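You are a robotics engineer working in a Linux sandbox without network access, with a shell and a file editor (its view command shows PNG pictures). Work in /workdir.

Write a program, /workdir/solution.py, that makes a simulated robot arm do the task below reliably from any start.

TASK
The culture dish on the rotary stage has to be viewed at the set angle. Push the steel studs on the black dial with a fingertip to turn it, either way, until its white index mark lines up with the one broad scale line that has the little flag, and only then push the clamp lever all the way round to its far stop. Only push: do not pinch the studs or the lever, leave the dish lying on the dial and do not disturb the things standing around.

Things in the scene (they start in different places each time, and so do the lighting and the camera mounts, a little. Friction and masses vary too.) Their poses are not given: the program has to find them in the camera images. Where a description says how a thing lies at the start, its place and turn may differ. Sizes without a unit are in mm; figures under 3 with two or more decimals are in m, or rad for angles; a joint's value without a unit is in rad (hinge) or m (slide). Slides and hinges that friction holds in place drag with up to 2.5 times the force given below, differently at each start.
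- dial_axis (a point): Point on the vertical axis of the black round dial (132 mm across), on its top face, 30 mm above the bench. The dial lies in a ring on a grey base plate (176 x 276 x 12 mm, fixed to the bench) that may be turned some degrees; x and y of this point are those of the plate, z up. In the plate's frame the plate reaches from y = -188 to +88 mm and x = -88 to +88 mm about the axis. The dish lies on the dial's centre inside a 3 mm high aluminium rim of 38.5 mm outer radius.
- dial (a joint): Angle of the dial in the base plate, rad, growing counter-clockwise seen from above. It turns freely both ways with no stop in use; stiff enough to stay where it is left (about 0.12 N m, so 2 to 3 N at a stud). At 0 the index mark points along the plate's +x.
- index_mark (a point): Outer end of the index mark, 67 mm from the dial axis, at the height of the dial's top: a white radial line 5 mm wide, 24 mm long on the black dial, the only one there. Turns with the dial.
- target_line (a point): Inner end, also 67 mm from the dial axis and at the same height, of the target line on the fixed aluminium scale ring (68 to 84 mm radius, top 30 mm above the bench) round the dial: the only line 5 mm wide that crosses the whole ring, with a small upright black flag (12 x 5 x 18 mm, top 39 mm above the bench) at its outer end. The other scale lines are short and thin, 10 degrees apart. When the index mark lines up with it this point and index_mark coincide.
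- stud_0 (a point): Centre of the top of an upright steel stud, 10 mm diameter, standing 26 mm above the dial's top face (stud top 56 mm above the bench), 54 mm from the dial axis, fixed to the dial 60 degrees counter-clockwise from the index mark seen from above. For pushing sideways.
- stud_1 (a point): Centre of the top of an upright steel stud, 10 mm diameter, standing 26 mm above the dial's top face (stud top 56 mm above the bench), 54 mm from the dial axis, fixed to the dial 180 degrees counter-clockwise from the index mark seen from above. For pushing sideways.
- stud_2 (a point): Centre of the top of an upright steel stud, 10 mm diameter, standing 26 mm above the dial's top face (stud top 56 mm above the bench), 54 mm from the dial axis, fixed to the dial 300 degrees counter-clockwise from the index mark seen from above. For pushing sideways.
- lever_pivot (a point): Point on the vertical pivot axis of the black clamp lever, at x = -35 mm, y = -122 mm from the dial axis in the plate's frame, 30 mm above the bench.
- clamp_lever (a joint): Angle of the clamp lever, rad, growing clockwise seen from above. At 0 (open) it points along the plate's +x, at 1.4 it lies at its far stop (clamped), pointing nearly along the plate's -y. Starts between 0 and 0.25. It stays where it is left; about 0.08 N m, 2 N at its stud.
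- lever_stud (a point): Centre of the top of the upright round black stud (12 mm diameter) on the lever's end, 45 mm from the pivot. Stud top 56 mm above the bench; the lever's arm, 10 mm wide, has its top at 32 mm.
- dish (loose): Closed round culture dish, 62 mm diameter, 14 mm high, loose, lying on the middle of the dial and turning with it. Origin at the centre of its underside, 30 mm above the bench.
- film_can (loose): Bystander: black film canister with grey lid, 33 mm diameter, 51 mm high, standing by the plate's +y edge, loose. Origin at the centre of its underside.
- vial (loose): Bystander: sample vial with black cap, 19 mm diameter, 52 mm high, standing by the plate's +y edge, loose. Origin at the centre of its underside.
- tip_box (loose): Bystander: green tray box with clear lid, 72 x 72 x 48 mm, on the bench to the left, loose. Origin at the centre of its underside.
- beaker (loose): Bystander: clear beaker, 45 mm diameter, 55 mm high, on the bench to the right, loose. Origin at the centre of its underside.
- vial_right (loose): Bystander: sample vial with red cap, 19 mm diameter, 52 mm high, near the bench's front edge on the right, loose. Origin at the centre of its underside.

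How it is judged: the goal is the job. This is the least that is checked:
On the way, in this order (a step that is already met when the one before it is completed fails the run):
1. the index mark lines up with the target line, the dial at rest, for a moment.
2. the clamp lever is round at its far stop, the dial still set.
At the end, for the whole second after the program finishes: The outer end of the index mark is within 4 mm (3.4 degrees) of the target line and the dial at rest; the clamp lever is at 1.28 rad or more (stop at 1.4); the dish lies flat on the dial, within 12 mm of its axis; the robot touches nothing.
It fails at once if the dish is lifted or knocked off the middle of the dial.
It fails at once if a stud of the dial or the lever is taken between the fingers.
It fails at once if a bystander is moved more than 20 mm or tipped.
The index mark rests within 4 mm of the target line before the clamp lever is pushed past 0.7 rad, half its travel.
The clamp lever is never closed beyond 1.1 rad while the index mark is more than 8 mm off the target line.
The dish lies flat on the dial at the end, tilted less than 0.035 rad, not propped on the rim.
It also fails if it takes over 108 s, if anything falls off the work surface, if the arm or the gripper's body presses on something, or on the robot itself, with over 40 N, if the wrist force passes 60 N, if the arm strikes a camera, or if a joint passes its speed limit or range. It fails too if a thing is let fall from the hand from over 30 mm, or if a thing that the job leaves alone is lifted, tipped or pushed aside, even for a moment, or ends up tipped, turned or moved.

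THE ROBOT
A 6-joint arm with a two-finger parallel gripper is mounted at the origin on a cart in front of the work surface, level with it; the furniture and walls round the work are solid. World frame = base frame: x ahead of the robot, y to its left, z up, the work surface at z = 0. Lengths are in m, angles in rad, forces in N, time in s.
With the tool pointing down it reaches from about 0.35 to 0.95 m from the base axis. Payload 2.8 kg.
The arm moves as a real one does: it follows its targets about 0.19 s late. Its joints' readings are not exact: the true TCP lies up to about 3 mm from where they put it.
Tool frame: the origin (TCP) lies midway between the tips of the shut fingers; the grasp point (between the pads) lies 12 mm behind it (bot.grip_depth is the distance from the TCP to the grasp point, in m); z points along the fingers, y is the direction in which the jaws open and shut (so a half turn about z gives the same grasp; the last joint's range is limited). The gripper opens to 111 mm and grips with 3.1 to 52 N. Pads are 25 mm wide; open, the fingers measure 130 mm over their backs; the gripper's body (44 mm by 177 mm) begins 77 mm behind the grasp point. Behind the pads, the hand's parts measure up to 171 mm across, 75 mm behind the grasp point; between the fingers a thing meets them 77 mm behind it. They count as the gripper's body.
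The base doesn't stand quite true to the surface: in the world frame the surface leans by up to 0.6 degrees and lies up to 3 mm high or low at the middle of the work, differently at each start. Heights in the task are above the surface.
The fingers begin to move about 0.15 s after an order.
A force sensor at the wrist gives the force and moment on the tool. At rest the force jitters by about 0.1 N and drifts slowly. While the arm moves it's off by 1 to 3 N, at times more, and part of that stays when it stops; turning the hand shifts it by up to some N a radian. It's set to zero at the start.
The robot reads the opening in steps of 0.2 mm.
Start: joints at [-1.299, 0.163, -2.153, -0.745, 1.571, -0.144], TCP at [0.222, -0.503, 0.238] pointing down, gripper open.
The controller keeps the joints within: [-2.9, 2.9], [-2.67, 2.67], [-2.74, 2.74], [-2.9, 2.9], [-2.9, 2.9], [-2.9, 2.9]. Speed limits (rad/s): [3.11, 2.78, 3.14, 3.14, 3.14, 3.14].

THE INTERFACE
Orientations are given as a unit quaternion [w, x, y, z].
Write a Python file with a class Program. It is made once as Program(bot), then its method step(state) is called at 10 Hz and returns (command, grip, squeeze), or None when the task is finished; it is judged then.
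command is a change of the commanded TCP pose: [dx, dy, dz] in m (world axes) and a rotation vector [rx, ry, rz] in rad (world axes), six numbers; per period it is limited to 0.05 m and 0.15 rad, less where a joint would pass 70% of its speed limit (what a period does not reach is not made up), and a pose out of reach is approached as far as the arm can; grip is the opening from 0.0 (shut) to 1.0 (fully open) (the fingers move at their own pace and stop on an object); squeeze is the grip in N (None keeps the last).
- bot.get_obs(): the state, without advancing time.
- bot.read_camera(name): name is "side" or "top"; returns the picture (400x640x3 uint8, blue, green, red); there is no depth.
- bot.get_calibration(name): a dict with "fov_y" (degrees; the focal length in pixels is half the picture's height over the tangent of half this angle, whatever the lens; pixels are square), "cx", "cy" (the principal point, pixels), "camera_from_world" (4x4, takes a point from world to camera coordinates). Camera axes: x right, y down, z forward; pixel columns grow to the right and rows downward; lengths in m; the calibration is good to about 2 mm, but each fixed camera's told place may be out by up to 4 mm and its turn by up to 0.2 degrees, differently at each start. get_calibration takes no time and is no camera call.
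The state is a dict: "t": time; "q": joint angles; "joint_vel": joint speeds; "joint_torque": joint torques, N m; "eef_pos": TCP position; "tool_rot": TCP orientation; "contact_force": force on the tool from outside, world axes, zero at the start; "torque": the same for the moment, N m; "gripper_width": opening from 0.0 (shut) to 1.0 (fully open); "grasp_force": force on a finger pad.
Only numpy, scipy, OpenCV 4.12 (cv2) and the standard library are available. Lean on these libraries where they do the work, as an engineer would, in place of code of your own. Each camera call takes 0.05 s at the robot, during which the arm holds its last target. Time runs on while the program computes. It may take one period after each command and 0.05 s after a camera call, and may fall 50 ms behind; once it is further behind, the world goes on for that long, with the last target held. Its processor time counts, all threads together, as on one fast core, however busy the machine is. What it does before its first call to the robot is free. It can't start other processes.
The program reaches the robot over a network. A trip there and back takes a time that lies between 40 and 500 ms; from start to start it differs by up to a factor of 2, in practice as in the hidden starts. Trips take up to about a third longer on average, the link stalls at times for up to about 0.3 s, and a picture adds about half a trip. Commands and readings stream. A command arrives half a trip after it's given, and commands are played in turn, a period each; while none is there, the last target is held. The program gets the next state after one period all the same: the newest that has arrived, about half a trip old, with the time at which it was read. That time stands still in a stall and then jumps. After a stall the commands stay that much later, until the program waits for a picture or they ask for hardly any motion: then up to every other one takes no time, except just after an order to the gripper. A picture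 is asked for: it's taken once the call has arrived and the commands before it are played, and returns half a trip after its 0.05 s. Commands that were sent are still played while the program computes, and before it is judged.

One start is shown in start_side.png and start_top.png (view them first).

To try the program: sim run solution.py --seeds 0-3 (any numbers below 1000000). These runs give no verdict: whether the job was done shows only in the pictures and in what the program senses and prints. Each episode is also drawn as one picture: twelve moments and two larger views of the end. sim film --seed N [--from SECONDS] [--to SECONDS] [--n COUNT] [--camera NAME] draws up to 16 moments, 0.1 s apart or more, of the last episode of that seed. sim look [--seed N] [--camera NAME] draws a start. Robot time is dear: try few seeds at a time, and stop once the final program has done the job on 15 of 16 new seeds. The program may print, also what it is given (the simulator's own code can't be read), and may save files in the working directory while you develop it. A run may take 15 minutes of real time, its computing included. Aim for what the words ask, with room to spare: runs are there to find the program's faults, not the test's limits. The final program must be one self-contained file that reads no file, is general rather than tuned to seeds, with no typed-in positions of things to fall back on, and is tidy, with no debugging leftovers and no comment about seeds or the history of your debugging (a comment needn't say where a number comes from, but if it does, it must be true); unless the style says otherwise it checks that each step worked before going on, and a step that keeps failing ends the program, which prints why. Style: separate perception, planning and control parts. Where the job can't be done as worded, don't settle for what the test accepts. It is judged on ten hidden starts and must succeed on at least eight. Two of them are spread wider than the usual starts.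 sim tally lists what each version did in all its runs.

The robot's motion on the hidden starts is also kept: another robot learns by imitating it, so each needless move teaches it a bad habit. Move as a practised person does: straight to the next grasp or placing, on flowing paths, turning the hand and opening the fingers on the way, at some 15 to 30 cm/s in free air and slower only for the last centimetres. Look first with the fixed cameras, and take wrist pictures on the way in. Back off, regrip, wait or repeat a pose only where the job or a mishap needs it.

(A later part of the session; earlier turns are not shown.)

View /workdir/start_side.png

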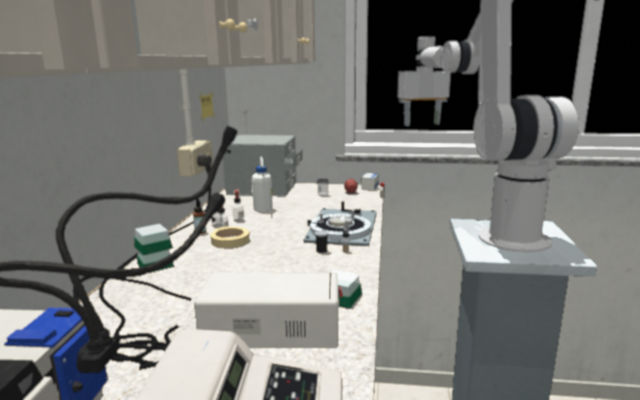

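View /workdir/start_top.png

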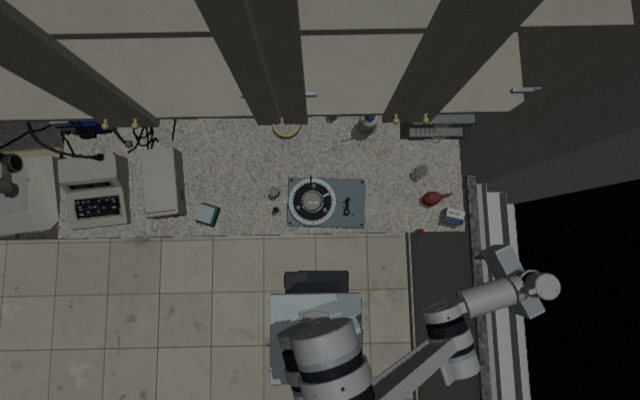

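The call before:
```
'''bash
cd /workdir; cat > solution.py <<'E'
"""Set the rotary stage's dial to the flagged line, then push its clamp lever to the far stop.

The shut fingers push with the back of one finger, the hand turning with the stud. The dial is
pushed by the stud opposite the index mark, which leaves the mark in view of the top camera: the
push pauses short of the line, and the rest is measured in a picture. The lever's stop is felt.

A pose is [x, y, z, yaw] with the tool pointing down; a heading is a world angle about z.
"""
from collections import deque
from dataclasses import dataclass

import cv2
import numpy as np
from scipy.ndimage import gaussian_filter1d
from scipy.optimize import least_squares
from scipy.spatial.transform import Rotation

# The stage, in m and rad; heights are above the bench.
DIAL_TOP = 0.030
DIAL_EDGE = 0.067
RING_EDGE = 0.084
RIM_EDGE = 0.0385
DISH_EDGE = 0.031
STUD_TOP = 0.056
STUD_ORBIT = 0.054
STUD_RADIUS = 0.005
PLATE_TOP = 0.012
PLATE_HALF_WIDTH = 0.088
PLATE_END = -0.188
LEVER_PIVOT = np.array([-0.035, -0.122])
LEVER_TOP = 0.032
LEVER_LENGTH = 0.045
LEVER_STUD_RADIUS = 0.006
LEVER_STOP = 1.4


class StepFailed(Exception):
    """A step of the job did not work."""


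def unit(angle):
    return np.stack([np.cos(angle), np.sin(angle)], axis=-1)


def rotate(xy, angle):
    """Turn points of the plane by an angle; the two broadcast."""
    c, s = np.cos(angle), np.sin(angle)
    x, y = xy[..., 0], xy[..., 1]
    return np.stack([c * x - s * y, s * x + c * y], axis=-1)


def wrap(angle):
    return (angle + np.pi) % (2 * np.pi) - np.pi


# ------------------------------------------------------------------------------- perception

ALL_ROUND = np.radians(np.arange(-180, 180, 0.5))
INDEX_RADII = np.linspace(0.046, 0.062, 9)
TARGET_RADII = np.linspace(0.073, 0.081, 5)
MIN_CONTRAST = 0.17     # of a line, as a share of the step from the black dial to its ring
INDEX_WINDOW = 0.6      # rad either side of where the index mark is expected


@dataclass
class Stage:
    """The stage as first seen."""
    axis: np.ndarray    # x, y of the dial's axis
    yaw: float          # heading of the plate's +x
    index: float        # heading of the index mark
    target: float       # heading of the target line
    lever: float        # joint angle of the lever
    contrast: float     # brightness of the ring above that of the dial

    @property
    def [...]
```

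```text
seed 1: ran (23.39 s)
  peaks (forces smoothed over 0.04 s; joint_speed as a share of its limit): {'wrist_N': 23.4, 'joint_speed': 0.39}
  printed:
    Index mark 20.3 degrees short of the line.
    Index mark -2.0 degrees short of the line.
    Index mark 2.0 degrees short of the line.
    Index mark -0.3 degrees short of the line.
    Lever's stop felt -0.02 rad from where it was expected.
    Done: clamped with the index mark 0.3 degrees off the line.
    t 20.2083 turn 145.9242103451206 [0.47188881 0.08015211]
    TRUTH dial -0.2884089761478005 lever 1.3899999999999917
seed 1 drawn, picture: /workdir/pics/film_16_1.png
1 run
1.74 [ 374.4 -202.8  158.9] -1.89 [ 315.7 -322.5  191. ] -1.61 | tr nan re nan out nan [0. 0.] [-1.8  0.7 -1.5] gf 0.0 q6 0.63
1.84 [ 386.6 -178.8  152.6] -1.95 [ 328.3 -298.9  186.3] -1.67 | tr nan re nan out nan [0. 0.] [0.1 0.8 3.3] gf 0.0 q6 0.75
1.94 [ 398.7 -154.8  146.3] -2.01 [ 341.1 -275.4  182.2] -1.72 | tr nan re nan out nan [0. 0.] [ 2.5  2.3 -0.8] gf 0.0 q6 0.86
2.04 [ 410.9 -130.8  140. ] -2.06 [ 353.6 -251.6  176.3] -1.78 | tr nan re nan out nan [0. 0.] [-1.1  0.5  0.7] gf 0.0 q6 0.98
2.13 [ 423.1 -106.8  133.7] -2.12 [ 364.9 -229.6  170.3] -1.84 | tr nan re nan out nan [0. 0.] [-2.4  2.6 -0.6] gf 0.0 q6 1.09
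2.24 [435.3 -82.8 127.4] -2.18 [ 378.3 -203.5  163.3] -1.90 | tr nan re nan out nan [0. 0.] [ 2.6  1.5 -1.2] gf 0.0 q6 1.22
2.34 [447.5 -58.8 121. ] -2.24 [ 390.6 -179.5  156.9] -1.96 | tr nan re nan out nan [0. 0.] [-0.3  1.2  0.8] gf 0.0 q6 1.34
2.43 [459.7 -34.8 114.7] -2.30 [ 402.  -157.5  151.2] -2.01 | tr nan re nan out nan [0. 0.] [-1.2 -2.2  0.1] gf 0.0 q6 1.45
2.54 [471.9 -10.8 108.4] -2.36 [ 413.6 -130.5  143.1] -2.08 | tr nan re nan out nan [0. 0.] [-0.6  0.9  0.5] gf 0.0 q6 1.59
2.64 [484.   13.2 102.1] -2.42 [ 422.8 -105.1  134.9] -2.13 | tr nan re nan out nan [0. 0.] [0.6 0.6 0.8] gf 0.0 q6 1.71
2.73 [495.9  36.5  95.9] -2.47 [434.  -83.4 129.1] -2.19 | tr nan re nan out nan [0. 0.] [-0.7 -1.1  1.7] gf 0.0 q6 1.82
2.84 [506.7  57.7  90.4] -2.53 [447.4 -57.6 122.5] -2.25 | tr nan re nan out nan [0. 0.] [ 0.6 -0.6  0.1] gf 0.0 q6 1.95
2.94 [515.4  74.9  85.9] -2.57 [459.5 -33.8 116.2] -2.31 | tr nan re nan out nan [0. 0.] [-1.6 -1.   1.2] gf 0.0 q6 2.06
3.04 [521.5  86.9  82.7] -2.60 [471.8 -10.  110. ] -2.37 | tr nan re nan out nan [0. 0.] [-0.8 -1.7 -0.9] gf 0.0 q6 2.18
3.14 [524.9  93.7  79.6] -2.61 [483.8  13.6 103.8] -2.43 | tr -0.214 re -2.241 out 1.2 [0. 0.] [-0.6 -0.1  0.6] gf 0.0 q6 2.29
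3.24 [526.4  96.5  74.3] -2.62 [495.3  36.1  97.9] -2.48 | tr -0.214 re -1.872 out -18.4 [0. 0.] [-0.2  1.4 -2.3] gf 0.0 q6 2.39
3.33 [526.7  97.1  66.1] -2.62 [505.3  54.6  93.6] -2.52 | tr -0.214 re -1.265 out -25.7 [0. 0.] [-1.5  0.4 -1.8] gf 0.0 q6 2.48
3.44 [526.7  97.1  56.9] -2.62 [515.   72.5  89.8] -2.56 | tr -0.214 re -0.658 out -19.6 [0. 0.] [ 0.4 -0.2  2.1] gf 0.0 q6 2.55
3.53 [526.7  97.1  48.9] -2.62 [520.7  83.2  87.1] -2.59 | tr -0.214 re -0.421 out -11.6 [0. 0.] [-2.8  0.6 -0.3] gf 0.0 q6 2.60
3.64 [526.6  97.5  44.3] -2.62 [523.7  90.8  82.1] -2.61 | tr -0.208 re -0.293 out -5.8 [0. 0.] [ 0.7  0.1 -1.2] gf 0.0 q6 2.63
3.74 [526.1  98.8  43. ] -2.59 [524.7  94.3  74.7] -2.62 | tr -0.184 re -0.243 out -3.2 [0. 0.] [0.6 0.6 0.2] gf 0.0 q6 2.64
3.84 [525.1 101.7  43. ] -2.54 [526.   95.5  66. ] -2.62 | tr -0.129 re -0.234 out -1.4 [0. 0.] [-0.5  0.8 -0.3] gf 0.0 q6 2.65
3.94 [523.1 106.1  43. ] -2.45 [525.8  96.   56.1] -2.62 | tr -0.045 re -0.224 out -1.4 [0. 0.] [-1.3 -0.3 -2.3] gf 0.0 q6 2.65
4.03 [520.1 111.2  43. ] -2.35 [525.4  96.3  49.3] -2.62 | tr 0.058 re -0.216 out -1.5 [0. 0.] [-1.7  0.5 -0.7] gf 0.0 q6 2.65
4.14 [516.5 116.3  43. ] -2.24 [525.3  97.2  44.2] -2.61 | tr 0.167 re -0.200 out -1.4 [0. 0.] [0.1 0.5 0.2] gf 0.0 q6 2.64
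4.24 [512.3 120.9  43. ] -2.13 [525.5  99.2  43.7] -2.57 | tr 0.275 re -0.172 out -0.6 [0. 0.] [-0.3 -0.2 -0.5] gf 0.0 q6 2.61
4.34 [507.6 125.1  43. ] -2.02 [525.8 102.4  44.6] -2.51 | tr 0.384 re -0.128 out 0.7 [0. 0.] [-0.  -0.5  0.7] gf 0.0 q6 2.55
4.44 [502.5 128.7  43. ] -1.91 [525.8 106.1  45.3] -2.43 | tr 0.493 re -0.075 out 1.8 [0. 0.] [-0.5 -6.1 -0.7] gf 2.1 q6 2.48
4.54 [497.1 131.7  43. ] -1.81 [524.7 110.9  45.9] -2.33 | tr 0.602 re -0.002 out 2.8 [0. 0.] [ 1.3 -6.   1.5] gf 2.2 q6 2.39
4.63 [491.3 133.8  42.7] -1.70 [521.6 115.3  45.7] -2.24 | tr 0.710 re 0.087 out 2.6 [-0.3 -0.3] [ 3.6 -5.4  3.2] gf 2.3 q6 2.30
4.74 [485.3 135.4  42.4] -1.59 [517.3 120.4  45.3] -2.12 | tr 0.819 re 0.197 out 2.2 [-0.6 -0.6] [ 3.8 -4.2  4.8] gf 2.4 q6 2.20
4.84 [479.3 136.3  42.2] -1.48 [512.6 124.6  44.8] -2.01 | tr 0.928 re 0.302 out 1.8 [-0.8 -0.8] [ 4.2 -2.4  5.5] gf 2.5 q6 2.10
4.94 [473.2 136.6  42. ] -1.37 [507.4 128.3  44.2] -1.90 | tr 1.037 re 0.410 out 1.3 [-1. -1.] [ 4.3 -1.9  6.2] gf 2.5 q6 2.00
5.04 [467.1 136.3  42. ] -1.26 [501.9 131.3  43.6] -1.79 | tr 1.146 re 0.518 out 0.8 [-1. -1.] [3.9 0.3 6.1] gf 2.6 q6 1.90
5.14 [461.  135.4  41.9] -1.15 [496.  133.6  43.1] -1.68 | tr 1.254 re 0.626 out 0.1 [-1.1 -1.1] [5.9 1.  6.3] gf 2.7 q6 1.79
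5.22 [455. 134.  42.] -1.04 [491.  135.1  42.7] -1.59 | tr 1.363 re 0.718 out -0.4 [-1. -1.] [5.7 4.2 5.5] gf 2.7 q6 1.71
5.34 [449.2 131.9  42.1] -0.94 [483.8 136.2  42.3] -1.47 | tr 1.472 re 0.847 out -1.2 [-0.9 -0.9] [4.1 3.1 4.8] gf 2.8 q6 1.58
5.44 [443.6 129.3  42.2] -0.83 [477.5 136.6  41.9] -1.36 | tr 1.581 re 0.959 out -1.8 [-0.6 -0.8] [5.2 4.4 4.6] gf 2.8 q6 1.48
5.54 [438.2 126.1  42.4] -0.72 [471.2 136.5  41.7] -1.25 | tr 1.690 re 1.071 out -2.2 [-0.4 -0.6] [5.5 5.3 5.9] gf 2.9 q6 1.37
5.64 [433.2 122.4  42.5] -0.61 [465.  135.8  41.6] -1.14 | tr 1.798 re 1.183 out -2.4 [-0.1 -0.5] [5.  6.  4.5] gf 2.9 q6 1.26
5.74 [428.6 118.   42.7] -0.50 [458.9 134.9  41.7] -1.03 | tr 1.907 re 1.292 out -2.2 [ 0.2 -0.3] [4.7 1.2 3. ] gf 2.2 q6 1.15
5.84 [424.6 113.2  42.8] -0.39 [452.5 134.2  41.8] -0.92 | tr 2.016 re 1.399 out -1.1 [ 0.3 -0.2] [ 5.9 -0.2  0. ] gf 1.9 q6 1.04
5.94 [421.3 107.8  42.9] -0.28 [446.5 132.8  42.1] -0.80 | tr 2.125 re 1.500 out -0.2 [ 0.3 -0.1] [ 4.6  1.  -2.6] gf 1.9 q6 0.92
6.04 [418.7 102.5  43. ] -0.18 [441.  129.9  42.4] -0.69 | tr 2.228 re 1.607 out -0.1 [0.3 0. ] [ 3.3  3.1 -3.6] gf 2.2 q6 0.81
6.14 [417.  98.  43.] -0.10 [435.8 126.3  42.9] -0.58 | tr 2.312 re 1.714 out -0.1 [0.4 0. ] [ 1.5  7.6 -3.9] gf 2.6 q6 0.69
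6.22 [416.   95.   42.9] -0.04 [432.2 123.   43.6] -0.49 | tr 2.366 re 1.798 out -0.4 [ 0.4 -0.1] [-0.6  8.9 -3.3] gf 2.8 q6 0.59
6.34 [415.5  93.6  42.7] -0.02 [428.  117.5  44.7] -0.37 | tr 2.391 re 1.918 out -1.3 [ 0.6 -0.3] [-3.3  8.1 -4.3] gf 3.0 q6 0.45
6.44 [415.2  93.2  42.5] -0.01 [424.9 112.5  45.2] -0.26 | tr 2.397 re 2.023 out -1.8 [ 0.8 -0.5] [-3.6  9.5 -0.2] gf 3.5 q6 0.34
6.53 [415.2  93.2  42.5] -0.01 [422.6 107.9  45.1] -0.17 | tr 2.397 re 2.116 out -2.3 [ 0.8 -0.5] [-5.1  8.9  1.3] gf 3.5 q6 0.24
6.64 [415.2  93.2  42.5] -0.01 [420.7 103.3  45. ] -0.09 | tr 2.397 re 2.205 out -2.6 [ 0.8 -0.5] [-6.   7.3  2. ] gf 3.4 q6 0.15
6.74 [415.2  93.2  42.5] -0.01 [419.8 100.5  44.9] -0.05 | tr 2.397 re 2.259 out -2.7 [ 0.8 -0.5] [-5.7  6.3  2.9] gf 3.3 q6 0.09
6.84 [414.8  92.7  42.3] -0.00 [419.3  99.   44.8] -0.02 | tr 2.407 re 2.287 out -2.8 [ 1.1 -0.7] [-5.6  7.5  2.1] gf 3.3 q6 0.06
7.30 [414.   90.6  42.1] 0.03 [419.   98.1  44.7] -0.00 | tr 2.442 re 2.304 out -2.9 [ 1.5 -0.9] [-5.1  6.6  2.9] gf 3.2 q6 0.04
7.39 [413.2  87.1  41.8] 0.10 [419.1  98.1  44.7] -0.00 | tr 2.503 re 2.304 out -2.9 [ 1.8 -1.2] [-5.1  6.6  3.1] gf 3.2 q6 0.04
7.50 [412.5  82.8  41.6] 0.17 [419.   98.1  44.7] 0.00 | tr 2.574 re 2.305 out -2.9 [ 2.1 -1.4] [-5.   6.7  3.3] gf 3.2 q6 0.04
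7.60 [412.1  78.5  41.4] 0.24 [418.9  97.7  44.7] 0.01 | tr 2.645 re 2.311 out -2.8 [ 2.5 -1.6] [-5.   6.9  3.2] gf 3.2 q6 0.03
7.70 [412.   74.8  41.2] 0.30 [418.4  96.5  44.6] 0.03 | tr 2.706 re 2.334 out -2.8 [ 2.8 -1.8] [-5.4  6.2  4.6] gf 3.3 q6 0.01
7.80 [411.9  72.6  41.1] 0.33 [417.8  94.   44.4] 0.08 | tr 2.741 re 2.381 out -2.8 [ 3.2 -1.9] [-6.4  6.3  6. ] gf 3.3 q6 -0.04
7.90 [411.7  71.9  40.9] 0.34 [417.   90.4  44.2] 0.13 | tr 2.751 re 2.447 out -2.7 [ 3.5 -2.1] [-6.2  6.2  4.9] gf 3.3 q6 -0.11
7.99 [411.7  71.9  40.9] 0.34 [416.5  86.7  43.8] 0.19 | tr 2.751 re 2.515 out -2.7 [ 3.5 -2.1] [-6.5  6.3  6. ] gf 3.3 q6 -0.18
8.10 [411.7  71.9  40.9] 0.34 [416.1  82.3  43.5] 0.26 | tr 2.751 re 2.593 out -2.5 [ 3.5 -2.1] [-7.   5.5  5.1] gf 3.2 q6 -0.25
8.18 [411.7  71.9  40.9] 0.34 [416.   79.6  43.4] 0.30 | tr 2.751 re 2.642 out -2.4 [ 3.5 -2.1] [-5.7  4.8  4.1] gf 3.1 q6 -0.30
8.30 [411.9  72.8  41.1] 0.34 [416.   77.3  43.2] 0.33 | tr nan re nan out nan [ 3.5 -2.1] [-6.   5.   5.5] gf 2.9 q6 -0.34
8.72 [412.4  75.6  41.7] 0.34 [415.9  76.3  43.2] 0.35 | tr nan re nan out nan [ 3.5 -2.1] [-5.1  4.6  4.5] gf 2.8 q6 -0.36
8.83 [413.2  79.3  42.5] 0.34 [415.9  76.3  43.2] 0.35 | tr nan re nan out nan [ 3.5 -2.1] [-5.4  4.6  4.7] gf 2.8 q6 -0.36
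8.93 [413.8  82.   43. ] 0.34 [416.   76.3  43.2] 0.35 | tr nan re nan out nan [ 3.5 -2.1] [-5.3  4.5  4.5] gf 2.8 q6 -0.36
9.03 [413.9  83.   44.5] 0.34 [415.9  76.3  43.2] 0.35 | tr nan re nan out nan [ 3.5 -2.1] [-5.   4.3  4.5] gf 2.8 q6 -0.36
9.13 [413.9  83.   49.1] 0.34 [415.9  76.3  43.2] 0.35 | tr nan re nan out nan [ 3.5 -2.1] [-5.1  4.6  4.5] gf 2.8 q6 -0.36
9.23 [413.9  83.   57. ] 0.34 [415.1  77.4  42.6] 0.35 | tr nan re nan out nan [ 3.5 -2.1] [0.7 0.6 0.8] gf 0.0 q6 -0.35
9.32 [413.9  83.   66.2] 0.34 [412.9  79.4  41.5] 0.34 | tr nan re nan out nan [ 3.5 -2.1] [-0.2  0.8 -0. ] gf 0.0 q6 -0.34
9.43 [414.3  81.9  74.1] 0.35 [412.4  81.5  43. ] 0.34 | tr nan re nan out nan [ 3.5 -2.1] [ 0.2  0.8 -0. ] gf 0.0 q6 -0.34
9.53 [415.9  77.4  78.7] 0.36 [413.1  82.3  46.3] 0.34 | tr nan re nan out nan [ 3.5 -2.1] [-0.4  0.8 -0.5] gf 0.0 q6 -0.34
9.63 [419.1  68.5  80. ] 0.40 [413.5  82.5  52.2] 0.34 | tr nan re nan out nan [ 3.5 -2.1] [-0.5  0.4 -0.3] gf 0.0 q6 -0.34
9.73 [423.1  57.3  80. ] 0.44 [414.5  82.5  60.8] 0.34 | tr nan re nan out nan [ 3.5 -2.1] [0.7 0.4 0.2] gf 0.0 q6 -0.34
9.83 [426.3  48.4  78.7] 0.47 [415.2  82.5  69.8] 0.35 | tr -0.214 re 0.503 out 6.5 [0. 0.] [0.7 0.2 0.5] gf 0.0 q6 -0.34
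9.93 [427.9  43.9  74.1] 0.49 [415.8  82.   76.9] 0.36 | tr -0.214 re 0.495 out 6.0 [0. 0.] [ 0.3  1.4 -0.2] gf 0.0 q6 -0.36
10.03 [428.3  42.8  66.1] 0.49 [418.3  76.7  80.9] 0.39 | tr -0.214 re 0.413 out 2.9 [0. 0.] [0.5 0.6 0.1] gf 0.0 q6 -0.39
10.13 [428.3  42.8  56.9] 0.49 [421.4  67.8  81.9] 0.42 | tr -0.214 re 0.259 out -0.4 [0. 0.] [1.  0.4 0.6] gf 0.0 q6 -0.45
10.22 [428.3  42.8  48.9] 0.49 [424.7  59.2  82.2] 0.45 | tr -0.214 re 0.094 out -2.5 [0. 0.] [0.7 0.2 0.9] gf 0.0 q6 -0.50
10.33 [427.8  43.4  44.3] 0.47 [427.2  51.6  80.8] 0.47 | tr -0.199 re -0.057 out -2.7 [0. 0.] [ 0.8 -0.4 -0.2] gf 0.0 q6 -0.54
10.43 [426.2  45.5  43. ] 0.43 [429.2  47.7  76.5] 0.48 | tr -0.154 re -0.140 out -3.0 [0. 0.] [0.3 0.2 1.3] gf 0.0 q6 -0.56
10.53 [424.2  48.3  43. ] 0.37 [429.   45.7  67. ] 0.49 | tr -0.095 re -0.173 out -1.9 [0. 0.] [ 0.1 -0.7 -0. ] gf 0.0 q6 -0.57
10.63 [422.4  51.2  43. ] 0.31 [428.   45.2  56.6] 0.49 | tr -0.035 re -0.174 out -0.8 [0. 0.] [ 0.7  0.1 -1.2] gf 0.0 q6 -0.57
10.73 [421.1  53.4  43. ] 0.27 [427.2  45.2  49.3] 0.48 | tr 0.010 re -0.166 out -0.1 [0. 0.] [-0.3  0.3 -0.6] gf 0.0 q6 -0.56
10.83 [420.7  54.2  43. ] 0.25 [427.3  45.2  45.7] 0.45 | tr 0.025 re -0.167 out -0.6 [0. 0.] [-0.8  1.8  0.2] gf 0.0 q6 -0.53
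10.93 [420.7  54.2  43. ] 0.25 [428.   45.1  45. ] 0.40 | tr 0.025 re -0.174 out -1.9 [0. 0.] [0.3 0.9 0.7] gf 0.0 q6 -0.48
11.03 [420.7  54.2  43. ] 0.25 [429.   46.2  45.7] 0.35 | tr 0.025 re -0.164 out -3.9 [0. 0.] [-0.4  0.   1. ] gf 0.0 q6 -0.42
11.13 [420.7  54.2  43. ] 0.25 [427.8  48.5  45.9] 0.30 | tr 0.025 re -0.116 out -4.3 [0. 0.] [ 0.   0.8 -0.2] gf 0.0 q6 -0.37
11.23 [420.5  54.6  43. ] 0.24 [426.8  50.2  45.9] 0.27 | tr 0.034 re -0.079 out -4.4 [0. 0.] [0.1 0.7 0.4] gf 0.0 q6 -0.34
11.68 [420.   55.6  43. ] 0.22 [422.9  52.7  44.6] 0.25 | tr 0.052 re -0.011 out -1.8 [0. 0.] [ 5.8 -2.9  1.6] gf 2.2 q6 -0.31
11.78 [419.8  56.   43. ] 0.21 [423.   52.7  44.6] 0.25 | tr 0.061 re -0.011 out -1.8 [0. 0.] [ 5.8 -2.6  1.5] gf 2.2 q6 -0.31
11.88 [419.8  56.   43. ] 0.21 [423.   52.7  44.6] 0.25 | tr 0.061 re -0.011 out -1.8 [0. 0.] [ 5.6 -2.8  1.8] gf 2.2 q6 -0.31
11.97 [419.8  56.   43. ] 0.21 [422.7  53.   44.6] 0.24 | tr 0.061 re -0.006 out -1.7 [0. 0.] [ 5.5 -3.7  2.3] gf 2.2 q6 -0.30
12.07 [419.8  56.   43. ] 0.21 [422.3  53.5  44.5] 0.23 | tr 0.061 re 0.006 out -1.6 [0. 0.] [ 5.2 -2.9  0.4] gf 2.2 q6 -0.29
12.18 [420.3  55.   43.2] 0.21 [422.1  54.1  44.6] 0.22 | tr nan re nan out nan [0. 0.] [ 4.9 -2.8 -0.4] gf 2.2 q6 -0.28
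12.61 [421.6  52.1  43.8] 0.21 [421.9  54.6  44.6] 0.21 | tr nan re nan out nan [0. 0.] [ 5.3 -2.8 -0.7] gf 2.1 q6 -0.27
12.69 [422.9  49.2  44.4] 0.21 [421.9  54.6  44.6] 0.21 | tr nan re nan out nan [0. 0.] [ 5.2 -2.7 -0.5] gf 2.1 q6 -0.27
12.81 [423.4  48.2  46.3] 0.21 [421.9  54.5  44.7] 0.21 | tr nan re nan out nan [0. 0.] [ 5.3 -2.7 -0.7] gf 2.1 q6 -0.27
12.91 [423.4  48.2  52.1] 0.21 [421.9  54.5  44.6] 0.21 | tr nan re nan out nan [0. 0.] [ 5.3 -2.9 -0.9] gf 2.1 q6 -0.27
13.00 [423.4  48.2  62.3] 0.21 [421.8  54.6  44.6] 0.21 | tr nan re nan out nan [0. 0.] [ 5.5 -3.3 -0.5] gf 2.1 q6 -0.27
13.11 [424.5  47.3  72.5] 0.22 [421.5  54.   44.2] 0.22 | tr nan re nan out nan [0. 0.] [0.3 1.5 1.1] gf 0.0 q6 -0.28
13.21 [428.8  43.6  78.4] 0.22 [419.7  51.9  43. ] 0.22 | tr nan re nan out nan [0. 0.] [0.3 0.7 0.6] gf 0.0 q6 -0.28
13.31 [437.6  36.1  80. ] 0.24 [419.7  49.9  46. ] 0.22 | tr nan re nan out nan [0. 0.] [ 1.1  1.4 -0.6] gf 0.0 q6 -0.29
13.40 [449.6  25.8  80. ] 0.25 [420.7  48.9  53.1] 0.22 | tr nan re nan out nan [0. 0.] [ 0.2  0.  -0.5] gf 0.0 q6 -0.29
13.51 [462.8  14.6  80. ] 0.27 [421.7  48.1  63.8] 0.22 | tr nan re nan out nan [0. 0.] [-0.   0.7  0.2] gf 0.0 q6 -0.29
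13.61 [475.9   3.4  80. ] 0.29 [424.5  46.   72.9] 0.22 | tr nan re nan out nan [0. 0.] [-0.  -0.2  0. ] gf 0.0 q6 -0.30
13.71 [488.   -6.9  80. ] 0.31 [431.   41.3  78.7] 0.23 | tr nan re nan out nan [0. 0.] [-0.7  0.8 -0.4] gf 0.0 q6 -0.32
13.81 [496.7 -14.3  78.7] 0.33 [440.1  33.6  80.5] 0.25 | tr -0.267 re -1.803 out 25.2 [0. 0.] [ 0.9 -0.5 -0.4] gf 0.0 q6 -0.35
13.90 [501.1 -18.1  74.1] 0.33 [450.4  24.7  80.9] 0.26 | tr -0.267 re -1.676 out 14.1 [0. 0.] [0.8 0.3 0. ] gf 0.0 q6 -0.38
14.01 [502.2 -19.   66.1] 0.33 [464.8  13.1  83. ] 0.28 | tr -0.267 re -1.407 out 1.9 [0. 0.] [ 0.7 -0.6 -0.1] gf 0.0 q6 -0.42
14.11 [502.2 -19.   56.9] 0.33 [477.9   2.4  84.4] 0.30 | tr -0.267 re -1.046 out -4.8 [0. 0.] [ 0.7 -0.   0.7] gf 0.0 q6 -0.46
14.21 [502.2 -19.   48.9] 0.33 [488.6  -6.8  84.1] 0.31 | tr -0.267 re -0.685 out -5.7 [0. 0.] [ 0.1 -0.1  1.8] gf 0.0 q6 -0.49
14.30 [502.7 -19.8  44.3] 0.31 [496.  -13.2  81.5] 0.32 | tr -0.247 re -0.449 out -3.3 [0. 0.] [0.5 0.3 0.6] gf 0.0 q6 -0.51
14.41 [503.8 -21.3  43. ] 0.27 [498.3 -16.9  72.1] 0.33 | tr -0.207 re -0.343 out -3.0 [0. 0.] [-0.1  1.3  0.1] gf 0.0 q6 -0.52
14.51 [505.2 -23.7  43. ] 0.21 [499.8 -18.3  63.2] 0.33 | tr -0.147 re -0.300 out -2.0 [0. 0.] [-0.   1.6 -0.8] gf 0.0 q6 -0.53
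14.61 [506.9 -27.1  43. ] 0.13 [500.3 -18.7  54.1] 0.33 | tr -0.067 re -0.288 out -1.7 [0. 0.] [0.7 1.1 0.1] gf 0.0 q6 -0.53
14.71 [508.6 -31.5  43. ] 0.03 [500.6 -19.2  47. ] 0.33 | tr 0.033 re -0.274 out -1.7 [0. 0.] [ 0.2  1.1 -0.1] gf 0.0 q6 -0.52
14.81 [510.  -36.4  43. ] -0.08 [501.6 -20.4  43.8] 0.30 | tr 0.143 re -0.241 out -1.4 [0. 0.] [ 0.2  0.6 -0.6] gf 0.0 q6 -0.50
14.90 [510.8 -41.5  43. ] -0.19 [503.2 -22.   43.2] 0.26 | tr 0.253 re -0.195 out -0.9 [0. 0.] [0.3 0.  0.1] gf 0.0 q6 -0.46
15.01 [511.1 -46.7  43. ] -0.30 [505.6 -25.   43.8] 0.19 | tr 0.363 re -0.118 out -0.1 [0. 0.] [ 0.1 -0.5  0.9] gf 0.0 q6 -0.40
15.10 [510.8 -51.9  43. ] -0.41 [508.  -28.3  44.7] 0.12 | tr 0.473 re -0.038 out 0.8 [0. 0.] [-0.5 -0.6  0.5] gf 0.0 q6 -0.33
15.20 [509.7 -56.8  42.7] -0.52 [510.6 -32.8  45.7] 0.02 | tr 0.583 re 0.063 out 1.8 [-0.2 -0.3] [-0.3 -0.4 -1.8] gf 0.0 q6 -0.24
15.30 [508.1 -61.6  42.3] -0.62 [512.1 -37.6  45.8] -0.08 | tr 0.693 re 0.164 out 2.1 [-0.5 -0.7] [-0.4  1.7 -1. ] gf 0.0 q6 -0.15
15.41 [506.5 -65.2  42. ] -0.71 [513.3 -42.1  45.9] -0.20 | tr 0.779 re 0.256 out 2.3 [-0.7 -1. ] [4.2 4.1 0.2] gf 2.1 q6 -0.04
15.51 [504.9 -67.8  41.6] -0.78 [513.9 -47.2  46.2] -0.31 | tr 0.847 re 0.357 out 2.7 [-1.1 -1.4] [ 6.4  5.1 -1.9] gf 2.3 q6 0.06
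15.61 [503.5 -69.6  41.2] -0.83 [513.7 -52.5  46.2] -0.42 | tr 0.899 re 0.461 out 2.8 [-1.4 -1.8] [ 6.3  2.8 -0.2] gf 2.5 q6 0.16
15.71 [502.3 -70.9  40.9] -0.87 [513.1 -57.6  46. ] -0.53 | tr 0.940 re 0.563 out 2.9 [-1.7 -2.1] [5.2 2.3 2.3] gf 2.5 q6 0.26
15.80 [501.1 -72.   40.5] -0.91 [512.4 -61.9  45.7] -0.62 | tr 0.977 re 0.645 out 3.3 [-2.1 -2.5] [3.7 2.9 3.4] gf 2.2 q6 0.34
15.91 [499.9 -73.   40.3] -0.95 [511.6 -65.9  45.1] -0.71 | tr 1.013 re 0.723 out 3.7 [-2.6 -2.7] [1.5 3.6 3.1] gf 1.8 q6 0.42
16.01 [498.7 -73.9  40.1] -0.98 [510.7 -68.7  45. ] -0.77 | tr 1.049 re 0.777 out 4.0 [-3.1 -2.9] [2.3 2.2 4.5] gf 1.9 q6 0.48
16.11 [497.5 -74.6  39.8] -1.01 [509.8 -70.9  45. ] -0.83 | tr 1.081 re 0.820 out 4.0 [-3.5 -3.2] [2.5 1.2 4.6] gf 2.1 q6 0.53
16.20 [496.5 -75.1  39.6] -1.04 [509.  -72.3  44.9] -0.87 | tr 1.110 re 0.853 out 3.9 [-4.  -3.4] [4.2 1.5 4.5] gf 2.3 q6 0.57
16.31 [495.6 -75.5  39.4] -1.07 [508.  -73.8  44.8] -0.91 | tr 1.133 re 0.888 out 3.7 [-4.4 -3.6] [6.4 1.2 3.6] gf 2.4 q6 0.61
16.41 [494.8 -75.7  39.2] -1.08 [506.8 -74.9  44.4] -0.95 | tr 1.152 re 0.920 out 3.1 [-4.8 -3.8] [ 6.5 -0.3  2.8] gf 2.4 q6 0.64
16.51 [494.3 -75.9  39.1] -1.10 [505.5 -75.8  44.1] -0.98 | tr 1.168 re 0.951 out 2.6 [-5.1 -3.9] [ 5.7 -1.2  2.1] gf 2.4 q6 0.68
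16.59 [493.7 -76.1  39. ] -1.11 [504.6 -76.4  43.9] -1.01 | tr 1.182 re 0.975 out 2.1 [-5.4 -4. ] [ 6.1 -0.5  2.7] gf 2.4 q6 0.70
16.70 [493.2 -76.4  38.9] -1.13 [503.5 -77.   43.7] -1.04 | tr 1.195 re 1.001 out 1.5 [-5.6 -4.1] [ 6.3 -0.9  2.7] gf 2.4 q6 0.73
16.81 [492.8 -76.6  38.8] -1.14 [502.5 -77.5  43.5] -1.06 | tr 1.208 re 1.021 out 1.0 [-5.7 -4.2] [ 6.1 -0.9  2.6] gf 2.4 q6 0.75
16.91 [492.4 -76.9  38.8] -1.15 [501.7 -77.7  43.2] -1.08 | tr 1.221 re 1.039 out 0.5 [-5.7 -4.2] [ 6.7 -1.6  2.3] gf 2.4 q6 0.77
17.00 [492.  -77.3  38.8] -1.17 [501.2 -78.   43.1] -1.10 | tr 1.234 re 1.051 out 0.2 [-5.8 -4.2] [ 6.2 -1.4  3. ] gf 2.4 q6 0.79
17.11 [491.6 -77.7  38.8] -1.18 [500.6 -78.2  42.9] -1.11 | tr 1.247 re 1.065 out -0.2 [-5.7 -4.2] [ 6.1 -1.5  2.5] gf 2.4 q6 0.80
17.21 [491.2 -78.1  38.8] -1.19 [500.1 -78.5  42.9] -1.13 | tr 1.260 re 1.076 out -0.4 [-5.7 -4.2] [ 6.3 -1.5  2.2] gf 2.5 q6 0.81
17.31 [490.8 -78.5  38.8] -1.21 [499.7 -78.8  42.9] -1.14 | tr 1.273 re 1.087 out -0.5 [-5.6 -4.2] [ 6.7 -2.   1.8] gf 2.4 q6 0.83
17.40 [490.4 -78.9  38.9] -1.22 [499.3 -79.1  42.8] -1.15 | tr 1.286 re 1.098 out -0.6 [-5.6 -4.1] [ 6.6 -2.7  2. ] gf 2.5 q6 0.84
17.49 [490.  -79.3  38.9] -1.23 [499.  -79.5  42.9] -1.16 | tr 1.299 re 1.108 out -0.6 [-5.5 -4.1] [ 7.2 -2.8  2.3] gf 2.5 q6 0.85
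17.61 [489.6 -79.7  38.9] -1.24 [498.5 -79.9  42.8] -1.18 | tr 1.312 re 1.122 out -0.7 [-5.4 -4.1] [ 5.5 -1.8  2.7] gf 2.4 q6 0.86
17.70 [489.2 -80.1  38.9] -1.26 [498.  -80.2  42.7] -1.19 | tr 1.325 re 1.134 out -0.8 [-5.3 -4.1] [ 6.4 -1.4  2.3] gf 2.4 q6 0.87
17.81 [488.8 -80.5  39. ] -1.27 [497.7 -80.7  42.7] -1.21 | tr 1.338 re 1.146 out -0.8 [-5.2 -4. ] [ 6.1 -2.   3.1] gf 2.4 q6 0.89
17.91 [488.4 -80.9  39. ] -1.28 [497.2 -81.1  42.7] -1.22 | tr 1.351 re 1.159 out -0.8 [-5.1 -4. ] [ 6.3 -2.   3.2] gf 2.4 q6 0.90
18.01 [488.  -81.3  39. ] -1.30 [496.8 -81.5  42.7] -1.23 | tr 1.364 re 1.171 out -0.8 [-5. -4.] [ 5.7 -2.1  3.4] gf 2.4 q6 0.91
18.11 [487.5 -81.7  39.1] -1.31 [496.5 -81.9  42.7] -1.24 | tr 1.377 re 1.182 out -0.7 [-5.  -3.9] [ 6.3 -2.   3.9] gf 2.4 q6 0.92
18.21 [487.1 -82.1  39.1] -1.32 [496.  -82.3  42.6] -1.26 | tr 1.390 re 1.194 out -0.7 [-4.9 -3.9] [ 5.5 -1.6  3.7] gf 2.3 q6 0.93
18.31 [486.6 -82.5  39.2] -1.34 [495.4 -82.6  42.5] -1.27 | tr 1.403 re 1.209 out -0.9 [-4.8 -3.8] [ 5.7 -1.8  3.8] gf 2.3 q6 0.95
18.40 [486.2 -82.9  39.2] -1.35 [495.  -83.   42.5] -1.28 | tr 1.416 re 1.220 out -0.8 [-4.7 -3.8] [ 5.8 -2.   4.3] gf 2.3 q6 0.96
18.51 [485.7 -83.3  39.3] -1.36 [494.6 -83.4  42.5] -1.30 | tr 1.429 re 1.231 out -0.8 [-4.6 -3.7] [ 6.8 -0.1  4.2] gf 3.5 q6 0.97
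18.61 [485.6 -83.5  39.3] -1.37 [494.6 -83.6  42.7] -1.31 | tr 1.434 re 1.234 out -0.8 [-4.5 -3.7] [10.8  2.8  2.3] gf 5.5 q6 0.98
18.71 [486.5 -83.4  39.5] -1.37 [494.6 -83.7  42.8] -1.32 | tr nan re nan out nan [-4.5 -3.7] [13.7  2.   0.6] gf 6.8 q6 0.99
18.81 [489.3 -83.2  40.2] -1.37 [494.5 -83.8  42.9] -1.33 | tr nan re nan out nan [-4.5 -3.7] [16.9  3.6 -1.5] gf 8.4 q6 1.01
18.91 [493. -83.  41.] -1.37 [494.5 -83.9  43. ] -1.35 | tr nan re nan out nan [-4.5 -3.7] [20.   4.  -3.4] gf 9.9 q6 1.02
19.01 [496.7 -82.8  41.9] -1.37 [494.4 -84.   43. ] -1.35 | tr nan re nan out nan [-4.5 -3.7] [21.6  4.9 -4.4] gf 10.8 q6 1.02
19.11 [499.5 -82.6  42.6] -1.37 [494.5 -84.   43.1] -1.36 | tr nan re nan out nan [-4.5 -3.7] [22.1  4.5 -4.7] gf 11.1 q6 1.03
19.21 [500.4 -82.5  44.1] -1.37 [494.5 -84.   43.1] -1.36 | tr nan re nan out nan [-4.5 -3.7] [22.7  4.3 -4.6] gf 11.3 q6 1.03
19.31 [500.4 -82.5  48.7] -1.37 [494.9 -84.2  42.5] -1.37 | tr nan re nan out nan [-4.5 -3.7] [12.8  5.9  5.1] gf 6.8 q6 1.04
19.41 [500.4 -82.5  56.7] -1.37 [495.7 -84.7  41.1] -1.37 | tr nan re nan out nan [-4.5 -3.7] [3.  1.3 3.4] gf 1.6 q6 1.04
19.50 [500.4 -82.5  66. ] -1.37 [496.1 -85.4  39.9] -1.37 | tr nan re nan out nan [-4.5 -3.7] [0.2 0.6 0.4] gf 0.2 q6 1.04
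19.60 [500.4 -82.5  74.1] -1.37 [497.6 -85.7  41. ] -1.37 | tr nan re nan out nan [-4.5 -3.7] [-0.2 -0.3  0.3] gf 0.0 q6 1.04
19.70 [500.4 -82.5  78.7] -1.37 [498.9 -84.7  44.2] -1.37 | tr nan re nan out nan [-4.5 -3.7] [-0.8 -0.8  0.3] gf 0.0 q6 1.04
19.81 [500.4 -82.5  80. ] -1.37 [499.6 -83.7  50.5] -1.37 | tr nan re nan out nan [-4.5 -3.7] [ 1.2 -1.1 -0.4] gf 0.0 q6 1.04
19.91 [500.4 -82.5  80. ] -1.37 [500.4 -83.4  59.2] -1.37 | tr nan re nan out nan [-4.5 -3.7] [ 0.3  0.4 -0.1] gf 0.0 q6 1.04
20.00 [500.4 -82.5  80. ] -1.37 [501.1 -83.3  67.9] -1.37 | tr nan re nan out nan [-4.5 -3.7] [-0.3 -0.   0.1] gf 0.0 q6 1.04
20.11 [500.4 -82.5  80. ] -1.37 [501.5 -83.3  76.3] -1.37 | tr nan re nan out nan [-4.5 -3.7] [-0.4  0.5 -0.2] gf 0.0 q6 1.04
20.21 [499.6 -86.1  80.8] -1.37 [501.3 -83.2  80.1] -1.37 | tr nan re nan out nan [-4.5 -3.7] [-0.1  0.6  0.5] gf 0.0 q6 1.04
20.66 [496.6 -99.1  83.8] -1.37 [500.6 -82.9  80.1] -1.37 | tr nan re nan out nan [-4.5 -3.7] [ 0.1 -0.2 -0.2] gf 0.0 q6 1.04
20.75 [ 491.4 -121.5   89. ] -1.37 [500.6 -82.9  80.1] -1.37 | tr nan re nan out nan [-4.5 -3.7] [ 0.2 -0.1 -0.2] gf 0.0 q6 1.04
20.86 [ 485.4 -147.5   95. ] -1.37 [500.6 -82.9  80.2] -1.37 | tr nan re nan out nan [-4.5 -3.7] [ 0.  -0.4 -0.4] gf 0.0 q6 1.04
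20.95 [ 479.4 -173.5  101. ] -1.37 [500.7 -83.   81. ] -1.36 | tr nan re nan out nan [-4.5 -3.7] [ 0.1  0.4 -0.6] gf 0.0 q6 1.04
21.05 [ 474.3 -195.9  106.2] -1.37 [499.6 -88.8  82.8] -1.36 | tr nan re nan out nan [-4.5 -3.7] [ 0.4  1.1 -0.2] gf 0.0 q6 1.02
21.16 [ 471.3 -208.9  109.2] -1.37 [ 495.7 -106.6   86.6] -1.36 | tr nan re nan out nan [-4.5 -3.7] [ 0.9  1.4 -1.2] gf 0.0 q6 0.99
21.26 [ 470.4 -212.5  110. ] -1.37 [ 489.8 -128.6   91.3] -1.36 | tr nan re nan out nan [-4.5 -3.7] [-0.7  1.4 -1. ] gf 0.0 q6 0.95
21.36 [ 470.4 -212.5  110. ] -1.37 [ 484.5 -153.3   97.3] -1.36 | tr nan re nan out nan [-4.5 -3.7] [ 0.2 -0.4 -0.5] gf 0.0 q6 0.90
21.46 [ 470.4 -212.5  110. ] -1.37 [ 479.4 -177.   103.2] -1.36 | tr nan re nan out nan [-4.5 -3.7] [-0.5 -0.2  0.9] gf 0.0 q6 0.85
21.56 [ 470.4 -212.5  110. ] -1.37 [ 475.2 -195.3  107.7] -1.36 | tr nan re nan out nan [-4.5 -3.7] [-0.9 -1.6  0.1] gf 0.0 q6 0.82
21.66 [ 470.4 -212.5  110. ] -1.37 [ 472.5 -205.8  110. ] -1.37 | tr nan re nan out nan [-4.5 -3.7] [0.  0.  0.8] gf 0.0 q6 0.80
```

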